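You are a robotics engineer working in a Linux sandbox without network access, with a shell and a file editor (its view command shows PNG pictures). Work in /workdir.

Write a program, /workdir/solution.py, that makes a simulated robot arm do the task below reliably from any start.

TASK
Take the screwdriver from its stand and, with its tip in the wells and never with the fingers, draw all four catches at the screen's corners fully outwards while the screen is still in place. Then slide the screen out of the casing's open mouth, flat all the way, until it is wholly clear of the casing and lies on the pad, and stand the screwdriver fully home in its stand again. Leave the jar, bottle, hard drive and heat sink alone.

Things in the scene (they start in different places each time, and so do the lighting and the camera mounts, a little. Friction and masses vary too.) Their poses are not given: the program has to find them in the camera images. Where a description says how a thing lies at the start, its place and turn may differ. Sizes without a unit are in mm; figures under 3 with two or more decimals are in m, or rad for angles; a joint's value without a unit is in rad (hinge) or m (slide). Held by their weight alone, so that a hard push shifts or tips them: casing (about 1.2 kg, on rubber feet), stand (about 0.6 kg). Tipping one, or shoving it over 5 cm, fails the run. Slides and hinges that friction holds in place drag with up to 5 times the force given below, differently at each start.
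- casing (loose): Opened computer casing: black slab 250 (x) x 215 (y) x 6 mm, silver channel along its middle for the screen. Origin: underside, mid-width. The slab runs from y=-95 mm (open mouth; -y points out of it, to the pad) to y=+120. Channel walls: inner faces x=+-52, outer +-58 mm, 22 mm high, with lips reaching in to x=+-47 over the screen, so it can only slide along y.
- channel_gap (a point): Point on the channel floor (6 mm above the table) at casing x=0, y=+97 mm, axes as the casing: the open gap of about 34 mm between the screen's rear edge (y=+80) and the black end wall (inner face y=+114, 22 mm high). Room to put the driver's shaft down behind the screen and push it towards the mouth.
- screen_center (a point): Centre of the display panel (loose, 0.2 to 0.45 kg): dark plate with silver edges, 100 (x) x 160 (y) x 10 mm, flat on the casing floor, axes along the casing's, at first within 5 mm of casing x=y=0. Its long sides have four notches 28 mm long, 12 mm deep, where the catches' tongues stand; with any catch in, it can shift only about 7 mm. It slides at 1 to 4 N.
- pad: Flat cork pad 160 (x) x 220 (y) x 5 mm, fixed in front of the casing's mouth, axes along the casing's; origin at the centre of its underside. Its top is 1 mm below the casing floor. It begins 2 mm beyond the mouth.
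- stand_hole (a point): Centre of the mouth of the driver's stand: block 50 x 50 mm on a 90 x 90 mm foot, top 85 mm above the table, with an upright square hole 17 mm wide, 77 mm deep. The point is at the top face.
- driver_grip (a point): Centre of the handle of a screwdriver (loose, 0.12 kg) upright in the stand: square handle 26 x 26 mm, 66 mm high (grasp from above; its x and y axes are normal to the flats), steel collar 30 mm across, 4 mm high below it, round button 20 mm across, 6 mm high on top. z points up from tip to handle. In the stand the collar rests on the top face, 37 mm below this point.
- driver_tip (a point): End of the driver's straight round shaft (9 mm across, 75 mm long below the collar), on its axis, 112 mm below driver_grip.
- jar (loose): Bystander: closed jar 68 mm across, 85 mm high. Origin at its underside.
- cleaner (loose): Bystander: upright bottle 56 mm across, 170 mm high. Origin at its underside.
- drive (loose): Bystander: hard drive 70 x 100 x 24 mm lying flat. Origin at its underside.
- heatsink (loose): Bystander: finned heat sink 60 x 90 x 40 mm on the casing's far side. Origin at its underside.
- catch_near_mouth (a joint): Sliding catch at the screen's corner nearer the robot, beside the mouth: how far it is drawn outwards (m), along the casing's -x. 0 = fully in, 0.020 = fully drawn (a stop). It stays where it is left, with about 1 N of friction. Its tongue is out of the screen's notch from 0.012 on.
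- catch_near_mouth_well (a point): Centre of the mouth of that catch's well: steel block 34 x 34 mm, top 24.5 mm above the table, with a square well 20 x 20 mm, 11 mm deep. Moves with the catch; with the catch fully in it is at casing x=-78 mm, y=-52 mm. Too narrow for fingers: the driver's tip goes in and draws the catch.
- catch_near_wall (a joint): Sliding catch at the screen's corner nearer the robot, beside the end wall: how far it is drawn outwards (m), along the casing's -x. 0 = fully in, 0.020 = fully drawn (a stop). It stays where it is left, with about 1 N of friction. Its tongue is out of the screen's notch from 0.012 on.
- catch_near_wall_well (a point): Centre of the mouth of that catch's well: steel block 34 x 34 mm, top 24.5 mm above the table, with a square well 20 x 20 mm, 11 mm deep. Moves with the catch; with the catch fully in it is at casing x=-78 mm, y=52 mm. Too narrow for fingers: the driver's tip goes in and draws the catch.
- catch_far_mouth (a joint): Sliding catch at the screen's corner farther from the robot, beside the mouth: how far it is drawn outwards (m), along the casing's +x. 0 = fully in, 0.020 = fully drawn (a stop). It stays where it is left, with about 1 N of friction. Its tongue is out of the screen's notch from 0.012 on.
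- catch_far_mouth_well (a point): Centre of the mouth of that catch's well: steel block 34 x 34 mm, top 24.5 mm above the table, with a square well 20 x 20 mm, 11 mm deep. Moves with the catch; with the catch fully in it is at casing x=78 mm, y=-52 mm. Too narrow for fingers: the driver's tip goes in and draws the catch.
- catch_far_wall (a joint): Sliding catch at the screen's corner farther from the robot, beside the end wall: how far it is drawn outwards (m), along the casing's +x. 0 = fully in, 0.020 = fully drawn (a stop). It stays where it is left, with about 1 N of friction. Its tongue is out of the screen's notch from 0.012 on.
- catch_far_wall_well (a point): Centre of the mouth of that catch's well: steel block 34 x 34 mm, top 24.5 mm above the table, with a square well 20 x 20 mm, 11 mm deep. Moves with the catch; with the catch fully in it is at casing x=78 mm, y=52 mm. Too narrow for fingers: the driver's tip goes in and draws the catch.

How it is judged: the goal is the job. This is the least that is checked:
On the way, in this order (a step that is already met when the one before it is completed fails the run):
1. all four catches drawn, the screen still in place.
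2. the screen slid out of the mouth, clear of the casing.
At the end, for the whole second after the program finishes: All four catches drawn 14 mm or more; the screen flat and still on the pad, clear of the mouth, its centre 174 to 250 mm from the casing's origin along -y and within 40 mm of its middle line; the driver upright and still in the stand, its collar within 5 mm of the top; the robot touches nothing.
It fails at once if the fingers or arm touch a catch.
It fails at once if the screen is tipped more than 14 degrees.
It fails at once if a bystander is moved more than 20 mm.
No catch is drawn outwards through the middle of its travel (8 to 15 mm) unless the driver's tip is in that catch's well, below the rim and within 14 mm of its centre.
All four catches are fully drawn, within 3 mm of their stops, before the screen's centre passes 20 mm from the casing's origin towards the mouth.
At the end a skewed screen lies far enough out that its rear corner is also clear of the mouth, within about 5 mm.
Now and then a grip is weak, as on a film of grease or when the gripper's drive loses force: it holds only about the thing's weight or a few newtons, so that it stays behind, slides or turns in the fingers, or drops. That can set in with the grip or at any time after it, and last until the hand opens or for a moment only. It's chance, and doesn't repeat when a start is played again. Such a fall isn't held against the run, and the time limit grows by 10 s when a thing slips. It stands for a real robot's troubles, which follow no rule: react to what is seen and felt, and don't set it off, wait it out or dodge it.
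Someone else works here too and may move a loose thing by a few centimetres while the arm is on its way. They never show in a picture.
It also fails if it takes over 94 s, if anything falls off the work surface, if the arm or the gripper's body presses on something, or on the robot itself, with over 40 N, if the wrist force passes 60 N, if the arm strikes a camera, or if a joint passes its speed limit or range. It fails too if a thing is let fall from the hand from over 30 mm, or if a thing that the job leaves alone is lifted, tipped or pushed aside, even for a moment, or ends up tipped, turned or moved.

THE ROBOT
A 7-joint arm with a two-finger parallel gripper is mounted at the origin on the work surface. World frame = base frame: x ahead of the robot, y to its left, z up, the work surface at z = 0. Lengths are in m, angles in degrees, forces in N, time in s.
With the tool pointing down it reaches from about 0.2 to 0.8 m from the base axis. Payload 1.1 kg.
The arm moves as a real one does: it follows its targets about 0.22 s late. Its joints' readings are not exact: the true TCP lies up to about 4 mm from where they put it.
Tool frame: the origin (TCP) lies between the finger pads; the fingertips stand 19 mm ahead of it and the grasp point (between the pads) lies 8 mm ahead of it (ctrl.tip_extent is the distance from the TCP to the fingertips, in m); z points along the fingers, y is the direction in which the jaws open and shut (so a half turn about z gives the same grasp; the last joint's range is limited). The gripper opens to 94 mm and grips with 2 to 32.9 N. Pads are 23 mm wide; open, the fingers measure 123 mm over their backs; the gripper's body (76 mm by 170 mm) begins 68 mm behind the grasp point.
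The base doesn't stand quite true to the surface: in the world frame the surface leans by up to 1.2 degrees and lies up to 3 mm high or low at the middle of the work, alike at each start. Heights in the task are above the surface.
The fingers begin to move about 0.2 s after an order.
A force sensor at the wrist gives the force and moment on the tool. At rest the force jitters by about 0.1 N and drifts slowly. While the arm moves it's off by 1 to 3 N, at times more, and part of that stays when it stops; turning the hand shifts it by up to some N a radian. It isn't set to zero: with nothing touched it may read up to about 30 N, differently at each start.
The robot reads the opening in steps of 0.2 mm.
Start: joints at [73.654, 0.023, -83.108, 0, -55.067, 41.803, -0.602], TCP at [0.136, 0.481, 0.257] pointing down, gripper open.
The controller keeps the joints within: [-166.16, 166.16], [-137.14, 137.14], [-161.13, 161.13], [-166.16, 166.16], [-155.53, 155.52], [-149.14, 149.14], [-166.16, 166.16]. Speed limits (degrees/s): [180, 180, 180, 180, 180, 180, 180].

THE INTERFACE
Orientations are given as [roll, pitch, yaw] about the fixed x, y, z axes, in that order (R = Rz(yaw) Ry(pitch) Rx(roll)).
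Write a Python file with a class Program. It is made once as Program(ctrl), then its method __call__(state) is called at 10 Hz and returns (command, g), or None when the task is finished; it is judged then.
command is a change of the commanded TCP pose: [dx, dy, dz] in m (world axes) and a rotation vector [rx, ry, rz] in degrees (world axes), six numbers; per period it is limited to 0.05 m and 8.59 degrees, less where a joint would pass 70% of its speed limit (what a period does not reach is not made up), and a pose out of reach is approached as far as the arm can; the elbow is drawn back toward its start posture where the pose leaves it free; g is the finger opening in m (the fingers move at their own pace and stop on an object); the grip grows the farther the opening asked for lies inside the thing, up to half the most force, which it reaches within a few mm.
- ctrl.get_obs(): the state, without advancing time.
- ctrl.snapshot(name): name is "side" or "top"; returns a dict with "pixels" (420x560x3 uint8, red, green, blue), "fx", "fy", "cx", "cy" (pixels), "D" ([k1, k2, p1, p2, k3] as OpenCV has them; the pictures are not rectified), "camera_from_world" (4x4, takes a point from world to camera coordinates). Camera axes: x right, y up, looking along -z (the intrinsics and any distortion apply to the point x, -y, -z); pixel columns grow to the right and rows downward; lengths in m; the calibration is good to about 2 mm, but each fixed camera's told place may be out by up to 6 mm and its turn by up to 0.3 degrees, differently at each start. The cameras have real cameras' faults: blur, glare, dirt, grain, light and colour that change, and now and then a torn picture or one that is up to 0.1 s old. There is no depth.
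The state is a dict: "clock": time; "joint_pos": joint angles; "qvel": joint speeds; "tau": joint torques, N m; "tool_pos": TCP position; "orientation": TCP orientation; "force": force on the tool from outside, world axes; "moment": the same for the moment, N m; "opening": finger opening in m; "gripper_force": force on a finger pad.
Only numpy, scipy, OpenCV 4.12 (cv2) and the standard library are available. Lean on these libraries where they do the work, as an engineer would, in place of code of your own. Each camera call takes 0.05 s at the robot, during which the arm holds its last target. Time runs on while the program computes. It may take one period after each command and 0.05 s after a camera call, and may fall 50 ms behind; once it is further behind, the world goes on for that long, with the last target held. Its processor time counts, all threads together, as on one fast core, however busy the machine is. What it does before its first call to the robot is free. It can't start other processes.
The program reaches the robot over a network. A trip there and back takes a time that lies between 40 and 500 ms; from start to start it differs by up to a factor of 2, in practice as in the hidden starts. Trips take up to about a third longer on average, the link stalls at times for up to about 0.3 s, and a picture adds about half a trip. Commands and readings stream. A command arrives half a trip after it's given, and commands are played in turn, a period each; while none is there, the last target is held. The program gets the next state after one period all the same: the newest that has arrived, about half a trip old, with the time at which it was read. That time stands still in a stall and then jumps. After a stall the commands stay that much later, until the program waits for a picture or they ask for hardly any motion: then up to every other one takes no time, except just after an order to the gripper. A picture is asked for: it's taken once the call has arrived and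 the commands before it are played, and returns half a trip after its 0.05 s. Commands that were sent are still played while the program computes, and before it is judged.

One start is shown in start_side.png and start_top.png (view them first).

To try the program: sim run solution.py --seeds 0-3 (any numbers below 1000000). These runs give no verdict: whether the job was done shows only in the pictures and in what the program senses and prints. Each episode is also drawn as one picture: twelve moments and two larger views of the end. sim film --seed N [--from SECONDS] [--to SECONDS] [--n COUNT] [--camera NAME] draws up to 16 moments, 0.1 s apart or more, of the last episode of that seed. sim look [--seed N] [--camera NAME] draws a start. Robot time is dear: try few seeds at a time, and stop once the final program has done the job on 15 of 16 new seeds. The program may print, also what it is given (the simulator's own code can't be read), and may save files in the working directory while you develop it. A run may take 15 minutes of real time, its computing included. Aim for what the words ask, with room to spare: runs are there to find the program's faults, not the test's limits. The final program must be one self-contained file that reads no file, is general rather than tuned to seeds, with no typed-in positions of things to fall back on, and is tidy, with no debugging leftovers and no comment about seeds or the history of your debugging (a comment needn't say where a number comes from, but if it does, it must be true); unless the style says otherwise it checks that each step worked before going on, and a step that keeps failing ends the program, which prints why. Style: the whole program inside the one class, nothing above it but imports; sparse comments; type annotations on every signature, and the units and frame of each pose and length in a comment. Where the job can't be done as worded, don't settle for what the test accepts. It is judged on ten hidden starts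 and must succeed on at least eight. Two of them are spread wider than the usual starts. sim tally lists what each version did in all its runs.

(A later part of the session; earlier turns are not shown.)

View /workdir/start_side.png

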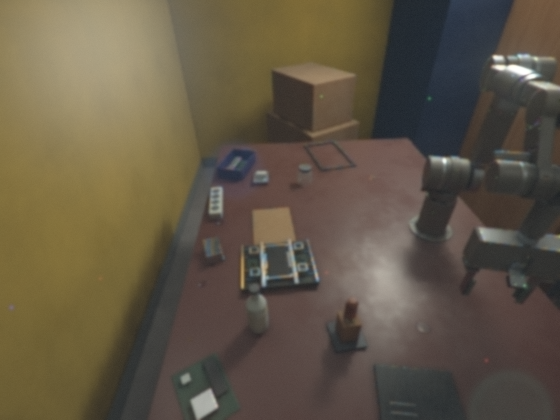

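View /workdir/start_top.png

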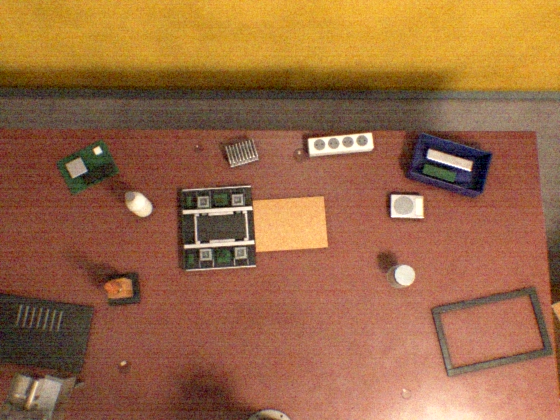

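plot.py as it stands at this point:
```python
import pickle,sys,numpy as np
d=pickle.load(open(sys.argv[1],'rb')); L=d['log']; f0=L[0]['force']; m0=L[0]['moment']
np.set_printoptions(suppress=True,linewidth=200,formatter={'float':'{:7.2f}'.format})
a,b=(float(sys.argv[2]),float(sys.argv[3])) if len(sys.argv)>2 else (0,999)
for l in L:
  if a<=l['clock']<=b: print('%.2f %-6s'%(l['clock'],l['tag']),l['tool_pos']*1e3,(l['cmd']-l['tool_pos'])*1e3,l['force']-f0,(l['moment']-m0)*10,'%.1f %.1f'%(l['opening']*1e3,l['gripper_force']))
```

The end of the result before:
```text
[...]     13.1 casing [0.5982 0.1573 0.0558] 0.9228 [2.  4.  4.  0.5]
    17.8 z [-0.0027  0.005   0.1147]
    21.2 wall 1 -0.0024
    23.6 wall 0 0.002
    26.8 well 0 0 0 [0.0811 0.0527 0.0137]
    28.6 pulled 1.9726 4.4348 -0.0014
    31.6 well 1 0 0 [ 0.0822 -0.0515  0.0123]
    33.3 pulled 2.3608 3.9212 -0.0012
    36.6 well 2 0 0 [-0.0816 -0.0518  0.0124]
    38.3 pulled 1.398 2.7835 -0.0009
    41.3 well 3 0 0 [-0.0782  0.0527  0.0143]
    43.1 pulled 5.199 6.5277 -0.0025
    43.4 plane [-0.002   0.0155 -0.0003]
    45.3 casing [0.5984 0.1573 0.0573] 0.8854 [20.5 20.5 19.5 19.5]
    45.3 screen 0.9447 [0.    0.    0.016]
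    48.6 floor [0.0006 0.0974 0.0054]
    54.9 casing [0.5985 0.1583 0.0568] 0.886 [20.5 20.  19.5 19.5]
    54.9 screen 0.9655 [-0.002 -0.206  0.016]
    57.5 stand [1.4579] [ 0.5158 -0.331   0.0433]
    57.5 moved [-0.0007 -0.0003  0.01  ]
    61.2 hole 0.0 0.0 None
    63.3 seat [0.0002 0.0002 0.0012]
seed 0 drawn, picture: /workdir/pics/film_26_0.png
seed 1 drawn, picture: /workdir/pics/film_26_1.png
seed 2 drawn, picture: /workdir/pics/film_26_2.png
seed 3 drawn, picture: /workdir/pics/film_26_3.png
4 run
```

```bash
cd /workdir; python3 plot.py d/r0.pkl 5.5 12.6| sed 's/  */ /g'; python3 plot.py d/r2.pkl 9 12.6| sed 's/  */ /g'
```

```bash
cd /workdir; cat > pull.py <<'E'
import pickle,sys,numpy as np
np.set_printoptions(suppress=True,linewidth=200,formatter={'float':'{:6.1f}'.format})
L=pickle.load(open(sys.argv[1],'rb'))['log']; a,b=float(sys.argv[2]),float(sys.argv[3]); z=None
for l in L:
  if a<=l['clock']<=b:
    c=l['casing']; R=np.array([[np.cos(c[2]),-np.sin(c[2]),0],[np.sin(c[2]),np.cos(c[2]),0],[0,0,1]]); f=lambda p:(p-l['offset']-[c[0],c[1],0])@R*1e3
    w=np.r_[l['force'],l['moment']]; z=w if z is None else z; w=w-z
    print('%.2f %s'%(l['clock'],l['tag']),f(l['tool_pos']),f(l['cmd']),np.array([-w[4]/.26,w[3]/.26,w[2]])@R,w[:3]@R,'%.1f %.1f'%(l['opening']*1e3,l['gripper_force']))
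E
python3 pull.py d/r1.pkl 35.6 41.2| sed 's/  */ /g';  python3 pull.py d/r3.pkl 40.5 44| sed 's/  */ /g'
```

View /workdir/pics/film_26_2.png

```text
5.58 start [ 515.05 -456.70 126.94] [ -0.14 -0.22 -15.37] [ 1.30 -10.65 0.44] [ -3.68 -1.97 0.12] 80.0 0.0
5.67 start [ 514.76 -456.41 118.62] [ 0.15 -0.51 -7.05] [ 2.13 -10.61 0.15] [ -3.70 -1.91 0.21] 80.0 0.0
5.78 start [ 514.80 -456.43 114.78] [ 0.11 -0.50 -3.21] [ 1.73 -10.90 0.12] [ -3.72 -1.92 0.12] 76.6 0.0
5.88 start [ 515.05 -456.65 113.67] [ -0.15 -0.27 -2.10] [ 1.77 -10.78 0.25] [ -3.67 -1.94 0.10] 64.5 0.0
5.97 start [ 515.17 -456.75 113.29] [ -0.26 -0.17 -1.72] [ 1.74 -10.70 0.24] [ -3.73 -1.91 0.16] 62.3 0.0
6.08 start [ 515.18 -456.76 113.01] [ -0.27 -0.17 -1.44] [ 1.65 -10.56 0.21] [ -3.72 -1.97 0.14] 62.1 0.0
6.17 start [ 515.17 -456.76 112.78] [ -0.26 -0.16 -1.21] [ 1.62 -10.62 0.19] [ -3.76 -1.94 0.15] 61.9 0.0
6.28 start [ 515.19 -456.77 112.64] [ -0.28 -0.15 -1.07] [ 1.64 -10.61 0.14] [ -3.76 -1.92 0.15] 61.9 0.0
6.38 start [ 515.21 -456.79 112.56] [ -0.30 -0.13 -0.99] [ 1.82 -10.54 -0.06] [ -3.69 -1.97 0.14] 60.3 0.0
6.47 start [ 515.23 -456.82 112.50] [ -0.33 -0.11 -0.93] [ 1.63 -10.42 0.24] [ -3.71 -1.95 0.14] 57.5 0.0
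6.58 start [ 515.26 -456.84 112.46] [ -0.35 -0.09 -0.89] [ 1.63 -10.63 0.05] [ -3.70 -1.85 0.14] 54.5 0.0
6.67 start [ 515.28 -456.86 112.43] [ -0.37 -0.07 -0.86] [ 1.68 -10.59 0.20] [ -3.72 -1.92 0.15] 51.5 0.0
6.78 start [ 515.30 -456.87 112.40] [ -0.39 -0.05 -0.83] [ 1.70 -10.67 0.14] [ -3.71 -1.95 0.11] 48.4 0.0
6.88 start [ 515.33 -456.89 112.38] [ -0.42 -0.03 -0.81] [ 1.66 -10.67 0.14] [ -3.67 -1.89 0.19] 45.6 0.0
6.97 start [ 515.34 -456.91 112.35] [ -0.43 -0.02 -0.78] [ 1.67 -10.53 0.14] [ -3.70 -1.91 0.14] 42.6 0.0
7.08 start [ 515.36 -456.92 112.33] [ -0.46 -0.00 -0.76] [ 1.68 -10.56 0.12] [ -3.71 -1.87 0.02] 39.6 0.0
7.17 start [ 515.38 -456.95 112.31] [ -0.47 0.02 -0.74] [ 1.58 -10.45 0.05] [ -3.73 -1.95 0.19] 36.6 0.0
7.28 start [ 515.17 -456.76 112.22] [ -0.26 -0.16 -0.65] [ 1.64 -10.58 -0.14] [ -3.68 -1.94 0.17] 33.6 0.0
7.38 start [ 514.97 -456.58 112.16] [ -0.06 -0.35 -0.59] [ 1.92 -10.64 0.06] [ -3.77 -1.97 0.14] 30.6 0.0
7.47 start [ 514.85 -456.48 112.12] [ 0.06 -0.45 -0.55] [ 1.48 -10.66 0.18] [ -3.96 -1.52 0.15] 27.5 0.2
7.58 start [ 514.83 -456.45 112.13] [ -0.40 -0.68 -0.56] [ 1.88 -10.61 0.83] [ -3.49 -2.34 0.13] 25.9 16.4
7.67 start [ 514.85 -456.46 112.13] [ -0.42 -0.67 -0.56] [ 1.51 -10.33 0.85] [ -2.98 -1.68 0.18] 25.9 16.4
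7.78 start [ 514.87 -456.49 112.06] [ -0.44 -0.64 -0.49] [ 1.82 -10.62 -0.01] [ -3.73 -2.02 0.21] 27.5 0.0
7.88 start [ 514.81 -456.43 112.05] [ -0.37 -0.69 -0.48] [ 1.81 -10.56 0.04] [ -3.75 -1.89 0.14] 28.9 0.0
7.97 start [ 514.78 -456.41 112.03] [ -0.35 -0.72 -0.46] [ 1.71 -10.70 0.03] [ -3.79 -1.99 0.13] 28.9 0.0
8.07 start [ 514.77 -456.38 112.03] [ -0.34 -0.74 -0.45] [ 2.07 -10.23 0.95] [ -3.15 -2.91 0.07] 25.9 11.7
8.18 start [ 514.77 -456.39 112.04] [ -0.34 -0.74 -0.46] [ 1.95 -10.54 0.23] [ -3.64 -2.32 0.12] 25.9 16.4
8.28 start [ 514.77 -456.39 112.04] [ -0.33 -0.74 -0.47] [ 1.99 -10.54 0.25] [ -3.61 -2.31 0.17] 25.9 16.4
8.38 start [ 514.77 -456.38 112.03] [ -0.34 -0.74 -0.46] [ 1.97 -10.56 0.10] [ -3.66 -2.34 0.15] 25.9 16.4
8.47 start [ 514.76 -456.38 112.02] [ -0.34 -0.75 -0.44] [ 1.78 -10.64 0.18] [ -3.74 -1.90 0.17] 29.1 0.0
8.57 start [ 514.86 -456.48 112.02] [ -0.50 -0.64 -0.45] [ 2.02 -10.92 -0.04] [ -3.86 -2.19 0.19] 46.4 0.0
8.68 start [ 514.64 -456.28 111.94] [ -0.37 -0.84 -0.37] [ 1.93 -10.93 -0.23] [ -3.77 -1.98 0.13] 56.5 0.0
8.78 start [ 514.65 -456.28 111.95] [ -0.46 -0.83 -0.38] [ 3.26 -10.56 0.04] [ -3.69 -2.14 0.12] 57.9 0.0
8.88 start [ 514.64 -456.28 111.95] [ -0.54 -0.83 -0.38] [ 2.27 -10.24 -0.63] [ -3.40 -2.18 0.21] 57.9 0.0
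8.97 start [ 514.65 -456.28 111.95] [ -0.63 -0.83 -0.38] [ 2.89 -10.46 0.89] [ -3.21 -2.31 0.19] 58.1 0.0
9.07 start [ 514.79 -456.41 111.95] [ -0.86 -0.70 -0.38] [ 3.33 -9.63 0.52] [ -3.00 -2.45 0.17] 58.1 0.0
9.18 start [ 514.78 -456.41 111.95] [ -0.95 -0.69 -0.37] [ 3.90 -8.74 0.02] [ -2.62 -2.51 0.16] 58.1 0.0
9.28 start [ 514.79 -456.41 111.95] [ -1.04 -0.69 -0.38] [ 4.45 -7.87 0.49] [ -2.40 -2.54 0.23] 58.1 0.0
9.38 start [ 514.79 -456.41 111.95] [ -1.13 -0.68 -0.37] [ 4.43 -7.15 0.39] [ -2.07 -2.54 0.26] 58.1 0.0
9.47 start [ 514.63 -456.28 111.88] [ -1.06 -0.81 -0.31] [ 4.68 -6.71 0.67] [ -1.82 -2.57 0.19] 58.1 0.0
9.57 start [ 514.60 -456.24 111.86] [ -1.12 -0.84 -0.29] [ 5.32 -5.63 -0.19] [ -1.51 -2.47 0.22] 58.1 0.0
9.68 start [ 514.57 -456.21 111.85] [ -1.13 -0.88 -0.28] [ 5.34 -5.32 0.91] [ -1.25 -2.36 0.23] 58.1 0.0
9.78 start [ 514.52 -456.18 111.83] [ -1.10 -0.91 -0.26] [ 4.59 -3.78 0.03] [ -0.94 -2.22 0.14] 58.1 0.0
9.88 start [ 514.49 -456.15 111.83] [ -1.07 -0.94 -0.26] [ 3.98 -3.27 0.19] [ -0.80 -2.09 0.23] 58.1 0.0
9.97 start [ 514.46 -456.13 111.82] [ -1.05 -0.96 -0.25] [ 3.43 -2.87 -0.04] [ -0.68 -1.92 0.19] 58.1 0.0
10.07 start [ 514.45 -456.12 111.81] [ -1.04 -0.97 -0.24] [ 4.03 -2.64 0.09] [ -0.62 -1.91 0.18] 56.9 0.0
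10.18 start [ 514.46 -456.11 111.82] [ -1.04 -0.98 -0.24] [ 4.12 -2.70 0.17] [ -0.59 -1.83 0.19] 54.5 0.0
10.28 start [ 514.46 -456.11 111.82] [ -1.04 -0.97 -0.25] [ 3.98 -3.06 0.14] [ -0.64 -1.86 0.22] 51.5 0.0
10.38 start [ 514.78 -455.76 111.81] [ -1.36 -1.33 -0.24] [ 4.09 -3.01 0.10] [ -0.60 -1.84 0.14] 48.4 0.0
10.47 start [ 514.94 -455.58 111.81] [ -1.52 -1.51 -0.24] [ 4.11 -2.95 0.19] [ -0.55 -1.84 0.14] 45.6 0.0
10.57 start [ 514.81 -455.36 111.50] [ -5.12 7.08 0.07] [ 3.98 -3.01 0.21] [ -0.64 -1.88 0.20] 42.6 0.0
10.68 start [ 513.99 -454.53 110.01] [ -4.30 6.25 1.56] [ 4.58 -3.44 0.69] [ -0.84 -2.08 0.12] 39.6 0.0
10.78 start [ 510.98 -451.75 109.33] [ -1.29 3.47 2.25] [ 3.46 -3.24 0.18] [ -0.52 -1.81 0.17] 41.8 0.0
10.88 start [ 509.30 -450.20 110.76] [ 0.39 1.92 0.81] [ 3.91 -3.05 0.09] [ -0.55 -1.82 0.17] 46.4 0.0
10.97 start [ 508.88 -449.82 111.93] [ 0.80 1.54 -0.36] [ 4.15 -3.11 0.04] [ -0.58 -1.90 0.17] 47.0 0.0
11.07 start [ 508.75 -449.71 112.23] [ 0.93 1.43 -0.66] [ 4.16 -3.30 -0.29] [ -1.06 -1.94 0.13] 43.8 0.0
11.18 start [ 509.28 -450.10 112.71] [ 0.41 1.82 -1.14] [ 5.30 -3.61 0.36] [ -2.09 -4.15 0.17] 26.7 0.5
11.28 start [ 508.96 -449.89 112.64] [ 0.72 1.61 -1.07] [ 4.05 -3.33 1.60] [ -1.21 -1.98 0.14] 25.9 16.3
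11.38 start [ 508.96 -449.89 112.64] [ 0.73 1.61 -1.07] [ 4.18 -3.43 1.51] [ -1.06 -2.11 0.10] 25.9 16.3
11.47 start [ 508.96 -449.89 112.64] [ 1.84 4.07 -1.07] [ 4.21 -3.30 1.53] [ -1.06 -2.03 0.11] 25.9 16.3
11.57 start [ 508.99 -449.81 112.62] [ 1.81 3.99 4.43] [ 3.71 -4.71 2.81] [ -2.91 -1.21 0.17] 25.9 16.3
11.68 start [ 509.50 -448.19 112.74] [ 1.30 2.37 13.83] [ 3.84 -4.67 -1.08] [ -3.22 -1.36 0.13] 25.9 16.3
11.78 start [ 509.15 -445.80 113.97] [ 1.65 -0.02 22.13] [ 4.56 -4.58 -1.49] [ -3.30 -2.93 0.12] 25.9 16.3
11.88 start [ 507.85 -443.30 117.45] [ 2.95 -2.52 24.12] [ 3.84 -3.99 -2.37] [ -2.06 -2.78 0.07] 25.9 16.3
11.97 start [ 508.22 -443.19 126.12] [ 2.59 -2.63 20.40] [ 4.13 -3.58 -1.62] [ -1.09 -1.42 0.08] 25.9 16.3
12.07 start [ 509.82 -444.33 135.57] [ 0.98 -1.49 25.81] [ 4.40 -2.60 -1.21] [ -0.67 -1.94 0.20] 25.9 16.3
12.18 start [ 510.26 -444.66 143.32] [ 0.54 -1.16 42.81] [ 4.28 -2.95 -1.88] [ -0.51 -1.85 0.12] 25.9 16.3
12.28 start [ 510.12 -444.54 154.35] [ 0.68 -1.28 66.44] [ 3.85 -1.94 -2.22] [ -0.50 -1.76 0.10] 25.9 16.3
12.38 start [ 510.39 -444.77 173.50] [ 0.41 -1.05 81.94] [ 3.76 -2.52 -3.00] [ -0.58 -1.87 0.12] 25.9 16.3
12.47 start [ 510.96 -445.28 200.88] [ -0.16 -0.54 79.31] [ 2.83 -1.94 -0.98] [ -0.63 -1.87 0.17] 25.9 16.3
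12.57 start [ 511.65 -445.90 232.12] [ -0.85 0.08 62.92] [ 4.17 -1.53 -1.22] [ -0.55 -1.84 0.17] 25.9 16.3
9.00 start [ 520.76 -435.97 105.88] [ -1.30 -0.67 -0.85] [ -3.59 1.12 -0.07] [ 0.70 1.58 -0.40] 58.1 0.0
9.10 start [ 520.97 -436.16 106.61] [ -1.57 -0.45 -1.58] [ -2.88 0.44 0.05] [ 0.60 1.62 -0.41] 58.1 0.0
9.20 start [ 521.06 -436.24 106.95] [ -1.71 -0.32 -1.92] [ -1.76 1.21 -1.14] [ 0.53 1.79 -0.41] 58.1 0.0
9.30 start [ 520.78 -435.99 106.56] [ -1.47 -0.52 -1.53] [ -2.03 0.26 -0.09] [ 0.45 1.72 -0.33] 58.1 0.0
9.40 start [ 520.49 -435.75 106.42] [ -1.23 -0.72 -1.39] [ -2.47 0.79 0.66] [ 0.26 1.77 -0.31] 58.1 0.0
9.50 start [ 520.45 -435.72 106.43] [ -1.24 -0.72 -1.39] [ -2.58 -0.64 -0.61] [ 0.20 1.69 -0.35] 58.1 0.0
9.60 start [ 520.41 -435.68 106.44] [ -1.23 -0.73 -1.41] [ -1.98 -1.25 -0.51] [ 0.02 1.64 -0.24] 58.1 0.0
9.70 start [ 520.36 -435.64 106.44] [ -1.19 -0.76 -1.41] [ -1.47 -1.03 0.26] [ -0.11 1.57 -0.13] 58.1 0.0
9.80 start [ 520.57 -435.31 106.44] [ -1.40 -1.09 -1.41] [ -2.07 -0.86 -0.23] [ -0.12 1.47 -0.17] 58.1 0.0
9.90 start [ 520.58 -435.24 106.43] [ -1.41 -1.16 -1.40] [ -2.29 -0.61 0.01] [ -0.26 1.55 -0.21] 58.1 0.0
10.00 start [ 520.57 -435.23 106.42] [ -1.40 -1.18 -1.39] [ -2.49 -0.31 0.39] [ -0.14 1.42 -0.14] 56.9 0.0
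10.10 start [ 520.47 -435.13 106.29] [ -1.30 -1.27 -1.26] [ -2.14 -0.49 -0.18] [ -0.24 1.50 -0.12] 56.1 0.0
10.20 start [ 520.37 -435.05 106.17] [ -1.20 -1.35 -1.14] [ -2.34 -0.61 0.01] [ -0.16 1.47 -0.21] 56.1 0.0
10.30 start [ 520.32 -435.01 106.10] [ -1.15 -1.39 -1.07] [ -2.10 -0.54 -0.18] [ -0.25 1.48 -0.17] 56.1 0.0
10.40 start [ 520.29 -434.99 106.07] [ -1.12 -1.41 -1.04] [ -2.30 -0.44 -0.09] [ -0.28 1.40 -0.15] 56.1 0.0
10.50 start [ 520.05 -435.26 106.06] [ -0.88 -1.14 -1.03] [ -2.28 -0.40 0.06] [ -0.24 1.46 -0.15] 56.1 0.0
10.60 start [ 519.62 -435.75 106.05] [ -0.45 -0.65 -1.02] [ -2.30 -0.41 -0.01] [ -0.29 1.46 -0.19] 56.1 0.0
10.70 start [ 519.46 -435.93 106.05] [ -0.29 -0.47 -1.02] [ -2.00 -0.21 -0.05] [ -0.22 1.56 -0.17] 56.1 0.0
10.80 start [ 519.43 -435.96 106.04] [ -0.26 -0.45 -1.01] [ -2.19 -0.39 0.13] [ -0.23 1.45 -0.16] 56.1 0.0
10.90 start [ 519.42 -435.96 106.04] [ -0.25 -0.44 -1.01] [ -2.10 -0.36 0.05] [ -0.27 1.51 -0.18] 56.1 0.0
11.00 start [ 519.41 -435.95 106.03] [ -0.24 -0.45 -1.00] [ -2.10 -0.33 -0.01] [ -0.27 1.52 -0.13] 54.3 0.0
11.10 start [ 519.41 -435.95 106.03] [ -0.24 -0.45 -1.00] [ -2.16 -0.32 -0.02] [ -0.19 1.48 -0.24] 51.5 0.0
11.20 start [ 519.40 -435.94 106.03] [ -0.23 -0.46 -1.00] [ -2.12 -0.28 0.12] [ -0.18 1.39 -0.21] 48.4 0.0
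11.30 start [ 519.40 -435.94 106.03] [ -0.23 -0.46 -0.99] [ -2.19 -0.38 0.01] [ -0.25 1.49 -0.15] 45.6 0.0
11.40 start [ 519.39 -435.93 106.02] [ -0.22 -0.47 -0.99] [ -2.02 -0.41 -0.03] [ -0.27 1.44 -0.22] 42.6 0.0
11.50 start [ 519.39 -435.93 106.02] [ -0.22 -0.47 -0.99] [ -2.23 -0.55 0.06] [ -0.27 1.50 -0.19] 39.6 0.0
11.60 start [ 519.37 -435.95 106.01] [ -0.20 -0.45 -0.98] [ -2.53 -0.85 0.01] [ -0.76 1.81 -0.19] 36.6 0.1
11.70 start [ 519.39 -435.95 106.02] [ -3.11 -4.59 -0.99] [ -2.25 -0.55 0.10] [ -0.50 1.72 -0.19] 33.6 0.1
11.80 start [ 519.28 -436.08 106.02] [ -3.00 -4.46 -0.98] [ -2.27 -0.25 0.22] [ -0.30 1.47 -0.12] 30.6 0.1
11.90 start [ 518.01 -437.59 106.02] [ -1.72 -2.95 -0.99] [ -2.32 -0.48 0.38] [ -0.25 1.48 -0.21] 32.8 0.0
12.00 start [ 516.92 -438.87 106.01] [ -0.63 -1.67 -0.98] [ -2.15 -0.49 0.28] [ -0.31 1.50 -0.15] 37.4 0.0
12.10 start [ 516.44 -439.44 106.01] [ -0.15 -1.10 -0.98] [ -2.04 -0.35 -0.06] [ -0.22 1.50 -0.16] 38.0 0.0
12.20 start [ 516.29 -439.61 106.02] [ -0.00 -0.92 -0.99] [ -2.14 -0.36 0.04] [ -0.23 1.45 -0.19] 34.8 0.0
12.30 start [ 516.29 -439.59 106.00] [ -0.00 -0.95 -0.97] [ -1.76 -0.11 -0.97] [ -0.04 1.18 -0.15] 25.9 16.4
12.40 start [ 516.26 -439.62 105.98] [ 0.03 -0.92 -0.95] [ -2.07 -0.40 -0.73] [ -0.28 1.53 -0.20] 25.9 16.4
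12.50 start [ 516.26 -439.62 105.99] [ -0.36 -1.31 -0.96] [ -2.13 -0.50 -0.86] [ -0.25 1.48 -0.19] 25.9 16.4
12.60 start [ 516.25 -439.62 105.98] [ -0.36 -1.31 4.52] [ -2.19 -0.51 -0.86] [ -0.24 1.54 -0.17] 25.9 16.4
```

```text
35.67 pull2 [-105.4 -51.9 16.7] [ -95.5 -52.0 15.4] [ 0.0 0.0 0.0] [ 0.0 0.0 0.0] 25.9 16.6
35.77 pull2 [-104.6 -52.1 16.4] [ -95.5 -52.0 15.4] [ -2.0 0.0 1.1] [ -1.9 0.1 1.1] 25.9 16.5
35.88 in3 [-103.3 -52.4 15.7] [ -95.5 -52.0 20.0] [ -5.0 -0.1 0.7] [ -4.6 0.2 0.7] 25.9 16.4
35.98 in3 [-101.9 -52.7 15.2] [ -95.5 -52.0 33.9] [ -6.0 -0.1 0.2] [ -5.7 0.1 0.2] 25.9 16.4
36.08 in3 [ -99.7 -53.2 18.4] [ -95.5 -52.0 38.5] [ -5.9 -0.1 -0.1] [ -5.5 -0.0 -0.1] 25.9 16.4
36.17 in3 [ -96.6 -53.9 24.9] [ -94.7 -46.2 38.5] [ -5.9 -0.1 0.1] [ -5.9 -0.2 0.1] 25.9 16.4
36.27 in3 [ -95.4 -53.1 30.5] [ -92.2 -28.9 38.5] [ -5.9 -0.2 0.1] [ -5.7 -0.2 0.1] 25.9 16.4
36.38 in3 [ -94.7 -48.3 34.6] [ -88.0 0.0 38.5] [ -5.9 -0.3 1.0] [ -5.7 -1.9 1.0] 25.9 16.4
36.48 in3 [ -92.8 -36.3 36.9] [ -83.8 28.9 38.5] [ -6.0 -0.4 0.9] [ -5.8 -1.6 0.9] 25.9 16.4
36.58 in3 [ -89.5 -16.1 38.0] [ -81.3 46.2 38.5] [ -6.0 -0.3 0.8] [ -6.2 -0.4 0.8] 25.9 16.4
36.67 in3 [ -86.0 7.8 39.8] [ -80.5 52.0 38.5] [ -5.9 -0.0 1.4] [ -5.8 -0.5 1.4] 25.9 16.4
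36.77 in3 [ -83.4 28.5 42.1] [ -80.5 52.0 35.0] [ -5.9 0.1 0.3] [ -4.8 0.6 0.3] 25.9 16.4
36.88 in3 [ -82.1 41.8 42.4] [ -80.5 52.0 31.5] [ -5.9 0.1 0.7] [ -5.4 0.2 0.7] 25.9 16.4
36.98 in3 [ -81.7 48.2 40.0] [ -80.5 52.0 31.5] [ -6.0 0.0 0.8] [ -6.0 0.4 0.8] 25.9 16.4
37.08 in3 [ -80.2 50.6 37.8] [ -80.5 52.0 31.5] [ -5.9 -0.0 0.4] [ -5.4 -0.2 0.4] 25.9 16.4
37.17 in3 [ -78.9 51.5 36.6] [ -80.5 52.0 31.5] [ -5.9 -0.1 0.4] [ -5.5 0.1 0.4] 25.9 16.4
37.27 in3 [ -78.3 51.8 36.0] [ -80.5 52.0 31.5] [ -5.9 -0.1 0.9] [ -5.5 -0.1 0.9] 25.9 16.4
37.38 in3 [ -79.0 52.0 34.6] [ -80.5 52.0 31.5] [ -5.9 -0.1 0.4] [ -5.2 0.5 0.4] 25.9 16.4
37.48 in3 [ -79.7 52.1 33.5] [ -80.5 52.0 31.5] [ -6.0 -0.1 0.6] [ -5.3 -0.2 0.6] 25.9 16.4
37.58 in3 [ -79.9 52.2 32.9] [ -80.5 52.0 31.5] [ -5.9 -0.1 0.4] [ -5.4 -0.2 0.4] 25.9 16.4
37.67 in3 [ -80.1 52.2 32.7] [ -80.5 52.0 29.0] [ -5.9 -0.1 0.5] [ -5.4 -0.0 0.5] 25.9 16.4
37.77 in3 [ -80.1 52.2 32.3] [ -80.5 52.0 26.5] [ -5.9 -0.1 0.3] [ -5.3 -0.1 0.3] 25.9 16.4
37.88 in3 [ -80.1 52.2 31.0] [ -80.5 52.0 24.0] [ -5.9 -0.1 0.7] [ -5.5 -0.3 0.7] 25.9 16.4
37.98 in3 [ -80.2 52.3 28.8] [ -80.5 52.0 21.5] [ -5.9 -0.1 0.6] [ -5.5 0.2 0.6] 25.9 16.4
38.08 in3 [ -80.3 52.3 26.4] [ -80.5 52.0 19.0] [ -5.9 -0.1 0.3] [ -5.8 0.3 0.3] 25.9 16.4
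38.17 in3 [ -80.3 52.3 24.0] [ -80.5 52.0 16.5] [ -5.9 -0.1 0.8] [ -5.6 -0.0 0.8] 25.9 16.4
38.27 in3 [ -80.3 52.3 21.5] [ -80.5 52.0 14.0] [ -6.0 -0.1 0.4] [ -4.9 -0.4 0.4] 25.9 16.4
38.38 in3 [ -80.3 52.3 19.1] [ -80.5 52.0 11.5] [ -5.9 -0.1 1.0] [ -5.4 -0.3 1.0] 25.9 16.4
38.48 in3 [ -80.2 52.3 16.6] [ -80.5 52.0 9.0] [ -5.9 -0.1 0.5] [ -5.4 -0.0 0.5] 25.9 16.4
38.58 in3 [ -80.2 52.2 14.2] [ -80.5 52.0 6.5] [ -6.4 -0.1 5.5] [ -5.7 0.1 5.5] 25.9 16.4
38.67 in3 [ -79.0 52.2 13.7] [ -80.5 52.0 17.2] [ -6.9 -0.1 11.6] [ -6.4 -0.0 11.6] 25.9 16.4
38.77 in3 [ -78.1 52.3 13.5] [ -80.5 52.0 17.2] [ -6.9 -0.1 12.4] [ -6.5 0.1 12.4] 25.9 16.4
38.88 in3 [ -78.1 52.2 13.5] [ -80.5 52.0 17.2] [ -6.4 -0.1 12.0] [ -6.1 -0.3 12.0] 25.9 16.4
38.98 in3 [ -78.3 52.3 13.6] [ -80.5 52.0 17.2] [ -4.7 -0.1 10.8] [ -4.7 0.0 10.8] 25.9 16.4
39.08 pull3 [ -78.7 52.2 13.6] [ -83.0 52.0 17.2] [ -4.8 -0.1 10.6] [ -4.7 -0.0 10.6] 25.9 16.4
39.17 pull3 [ -78.9 52.2 13.5] [ -85.5 52.0 17.2] [ -4.8 -0.1 10.6] [ -4.6 0.0 10.6] 25.9 16.4
39.27 pull3 [ -78.9 52.3 13.9] [ -88.0 52.0 17.2] [ -4.8 -0.1 4.9] [ -4.5 0.0 4.9] 25.9 16.4
39.38 pull3 [ -81.9 52.2 14.2] [ -90.5 52.0 17.2] [ -5.9 -0.1 0.3] [ -5.3 0.4 0.3] 25.9 16.4
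39.48 pull3 [ -85.5 52.2 14.8] [ -93.0 52.0 17.2] [ -4.9 -0.1 -0.1] [ -4.5 0.4 -0.1] 25.9 16.4
39.58 pull3 [ -88.0 52.2 16.4] [ -95.5 52.0 17.2] [ -4.9 -0.1 -0.0] [ -4.5 -0.1 -0.0] 25.9 16.4
39.67 pull3 [ -90.5 52.2 17.4] [ -98.0 52.0 17.2] [ -4.9 -0.1 0.3] [ -4.4 0.0 0.3] 25.9 16.4
39.77 pull3 [ -93.2 52.2 17.8] [-100.5 52.0 17.2] [ -4.9 -0.1 0.6] [ -4.4 0.2 0.6] 25.9 16.4
39.88 pull3 [ -95.8 52.2 18.0] [-103.0 52.0 17.2] [ -4.9 -0.1 0.2] [ -4.8 -0.3 0.2] 25.9 16.4
39.98 pull3 [ -98.3 52.2 18.0] [-104.0 52.0 17.2] [ -4.9 -0.1 0.2] [ -4.5 -0.5 0.2] 25.9 16.4
40.08 pull3 [-100.8 52.2 18.1] [-105.0 52.0 17.2] [ -4.9 -0.1 -0.0] [ -4.8 -0.2 -0.0] 25.9 16.4
40.17 pull3 [-102.5 52.2 18.1] [-106.0 52.0 17.2] [ -4.9 -0.1 0.2] [ -4.5 0.3 0.2] 25.9 16.4
40.27 pull3 [-103.8 52.2 18.1] [-107.0 52.0 17.2] [ -4.9 -0.1 0.4] [ -4.3 -0.1 0.4] 25.9 16.4
40.38 pull3 [-104.4 52.2 18.2] [-108.0 52.0 17.2] [ -4.0 -0.1 0.2] [ -3.7 -0.1 0.2] 25.9 16.5
40.48 pull3 [-104.8 52.2 18.4] [-109.0 52.0 17.2] [ -3.1 -0.1 -0.0] [ -2.9 -0.1 -0.0] 25.9 16.5
40.58 pull3 [-105.2 52.2 18.6] [ -98.3 52.0 17.2] [ -1.6 -0.1 -0.6] [ -1.6 -0.1 -0.6] 25.9 16.5
40.67 pull3 [-105.4 52.2 18.7] [ -98.3 52.0 17.2] [ -1.3 -0.1 0.2] [ -1.2 -0.1 0.2] 25.9 16.5
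40.77 pull3 [-104.9 52.2 18.3] [ -98.3 52.0 17.2] [ -2.0 -0.1 1.3] [ -1.8 0.2 1.3] 25.9 16.5
40.88 inspect [-103.8 52.2 17.7] [ -98.3 52.0 22.4] [ -3.6 -0.1 1.1] [ -3.5 0.2 1.1] 25.9 16.5
40.98 inspect [-103.1 52.2 17.4] [ -98.3 52.0 38.5] [ -5.2 -0.1 0.5] [ -4.6 -0.0 0.5] 25.9 16.4
41.08 inspect [-101.8 52.2 20.6] [ -98.3 52.0 54.6] [ -5.9 -0.1 0.2] [ -5.3 0.3 0.2] 25.9 16.4
41.17 inspect [ -99.3 52.2 28.5] [ -98.3 52.0 60.0] [ -5.8 -0.1 -0.7] [ -4.6 -0.5 -0.7] 25.9 16.4
40.56 in3 [ -76.1 53.4 31.5] [ -78.5 52.0 21.5] [ 0.0 0.0 0.0] [ 0.0 0.0 0.0] 25.9 16.4
40.66 in3 [ -76.3 53.3 28.8] [ -78.5 52.0 19.0] [ -0.1 -0.0 -0.1] [ 0.4 0.2 -0.1] 25.9 16.4
40.76 in3 [ -77.4 53.0 25.2] [ -78.5 52.0 16.5] [ -0.1 -0.0 -0.5] [ -0.1 0.2 -0.5] 25.9 16.4
40.86 in3 [ -77.9 52.8 22.0] [ -78.5 52.0 14.0] [ -0.1 -0.0 -0.0] [ 0.4 0.8 -0.0] 25.9 16.4
40.96 in3 [ -78.1 52.7 19.2] [ -78.5 52.0 11.5] [ -0.1 -0.0 -0.2] [ 0.6 0.3 -0.2] 25.9 16.4
41.06 in3 [ -78.2 52.7 16.6] [ -78.5 52.0 9.0] [ -0.1 -0.0 -0.4] [ 0.0 0.4 -0.4] 25.9 16.4
41.16 in3 [ -78.2 52.7 14.3] [ -78.5 52.0 6.5] [ -0.8 -0.2 6.1] [ -0.3 -0.1 6.1] 25.9 16.5
41.26 in3 [ -78.0 52.8 13.8] [ -78.5 52.0 17.3] [ -2.9 -0.6 12.5] [ -2.3 -0.5 12.5] 25.9 16.5
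41.36 in3 [ -78.0 52.8 13.6] [ -78.5 52.0 17.3] [ -3.2 -0.7 12.9] [ -2.5 -0.5 12.9] 25.9 16.5
41.46 in3 [ -78.0 52.8 13.6] [ -78.5 52.0 17.3] [ -3.1 -0.7 13.0] [ -2.6 -0.4 13.0] 25.9 16.5
41.56 in3 [ -78.1 52.7 13.7] [ -78.5 52.0 17.3] [ -1.2 -0.3 11.9] [ -0.8 0.1 11.9] 25.9 16.5
41.66 pull3 [ -78.2 52.7 13.7] [ -81.0 52.0 17.3] [ -0.4 -0.1 11.1] [ -0.1 0.3 11.1] 25.9 16.4
41.76 pull3 [ -78.2 52.7 13.7] [ -83.5 52.0 17.3] [ -0.3 -0.0 10.8] [ -0.1 0.2 10.8] 25.9 16.4
41.86 pull3 [ -78.3 52.8 14.0] [ -86.0 52.0 17.3] [ -0.1 -0.6 4.8] [ 0.2 -0.7 4.8] 25.9 16.4
41.96 pull3 [ -80.0 53.1 14.4] [ -88.5 52.0 17.3] [ 0.1 0.0 0.1] [ 1.3 0.7 0.1] 25.9 16.4
42.06 pull3 [ -84.5 52.6 14.1] [ -91.0 52.0 17.3] [ 0.7 -0.1 -0.7] [ -0.1 0.1 -0.7] 25.9 16.4
42.16 pull3 [ -85.4 53.1 16.0] [ -93.5 52.0 17.3] [ 2.9 -0.1 -1.2] [ 3.4 0.4 -1.2] 25.9 16.5
42.26 pull3 [ -86.8 53.3 17.8] [ -96.0 52.0 17.3] [ 4.1 0.0 -1.1] [ 4.3 0.3 -1.1] 25.9 16.5
42.36 pull3 [ -90.1 53.1 18.3] [ -98.5 52.0 17.3] [ 4.0 0.4 -1.1] [ 3.9 0.6 -1.1] 25.9 16.5
42.46 pull3 [ -93.2 53.0 18.4] [-101.0 52.0 17.3] [ 4.0 0.6 -1.2] [ 4.5 0.7 -1.2] 25.9 16.5
42.56 pull3 [ -96.0 52.9 18.4] [-103.5 52.0 17.3] [ 4.0 0.8 -0.7] [ 4.1 0.8 -0.7] 25.9 16.5
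42.66 pull3 [ -98.6 52.5 18.4] [-104.5 52.0 17.3] [ 4.1 0.8 -0.2] [ 4.1 1.2 -0.2] 25.9 16.5
42.76 pull3 [-101.2 52.4 18.4] [-105.5 52.0 17.3] [ 4.0 0.7 -0.2] [ 4.5 0.8 -0.2] 25.9 16.5
42.86 pull3 [-102.9 52.4 18.4] [-106.5 52.0 17.3] [ 4.0 0.9 -0.6] [ 4.2 1.2 -0.6] 25.9 16.5
42.96 pull3 [-104.3 52.3 18.3] [-107.5 52.0 17.3] [ 4.0 0.7 -0.3] [ 4.5 1.3 -0.3] 25.9 16.5
43.06 pull3 [-104.8 52.4 18.4] [-108.5 52.0 17.3] [ 5.4 0.1 -0.8] [ 5.2 0.4 -0.8] 25.9 16.5
43.16 pull3 [-105.3 52.4 18.4] [ -95.5 52.0 17.3] [ 6.0 -0.2 -0.6] [ 6.4 0.2 -0.6] 25.9 16.5
43.26 pull3 [-105.5 52.4 18.5] [ -95.5 52.0 17.3] [ 6.2 -0.2 -1.1] [ 6.3 0.2 -1.1] 25.9 16.6
43.36 pull3 [-104.7 52.7 18.3] [ -95.5 52.0 17.3] [ 3.7 -0.6 0.0] [ 3.7 -0.7 0.0] 25.9 16.5
43.46 inspect [-103.5 53.2 18.0] [ -95.5 52.0 22.9] [ 0.7 -0.0 -0.1] [ 0.9 -0.0 -0.1] 25.9 16.4
43.56 inspect [-102.5 53.6 17.7] [ -95.5 52.0 38.8] [ -0.1 -0.0 -0.8] [ 0.4 0.3 -0.8] 25.9 16.4
43.66 inspect [-100.4 54.1 21.6] [ -95.5 52.0 54.7] [ -0.1 -0.0 -0.6] [ 0.7 -0.4 -0.6] 25.9 16.4
43.76 inspect [ -97.0 54.0 29.7] [ -95.5 52.0 60.0] [ 0.1 0.0 -0.4] [ 0.5 0.3 -0.4] 25.9 16.4
43.86 inspect [ -95.9 53.3 41.6] [ -98.2 52.0 60.9] [ -0.1 -0.0 -0.5] [ 0.2 0.2 -0.5] 25.9 16.4
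43.96 inspect [ -95.1 53.0 52.2] [-106.4 52.0 63.8] [ 0.0 -0.0 -0.3] [ 0.2 -0.4 -0.3] 25.9 16.4
```

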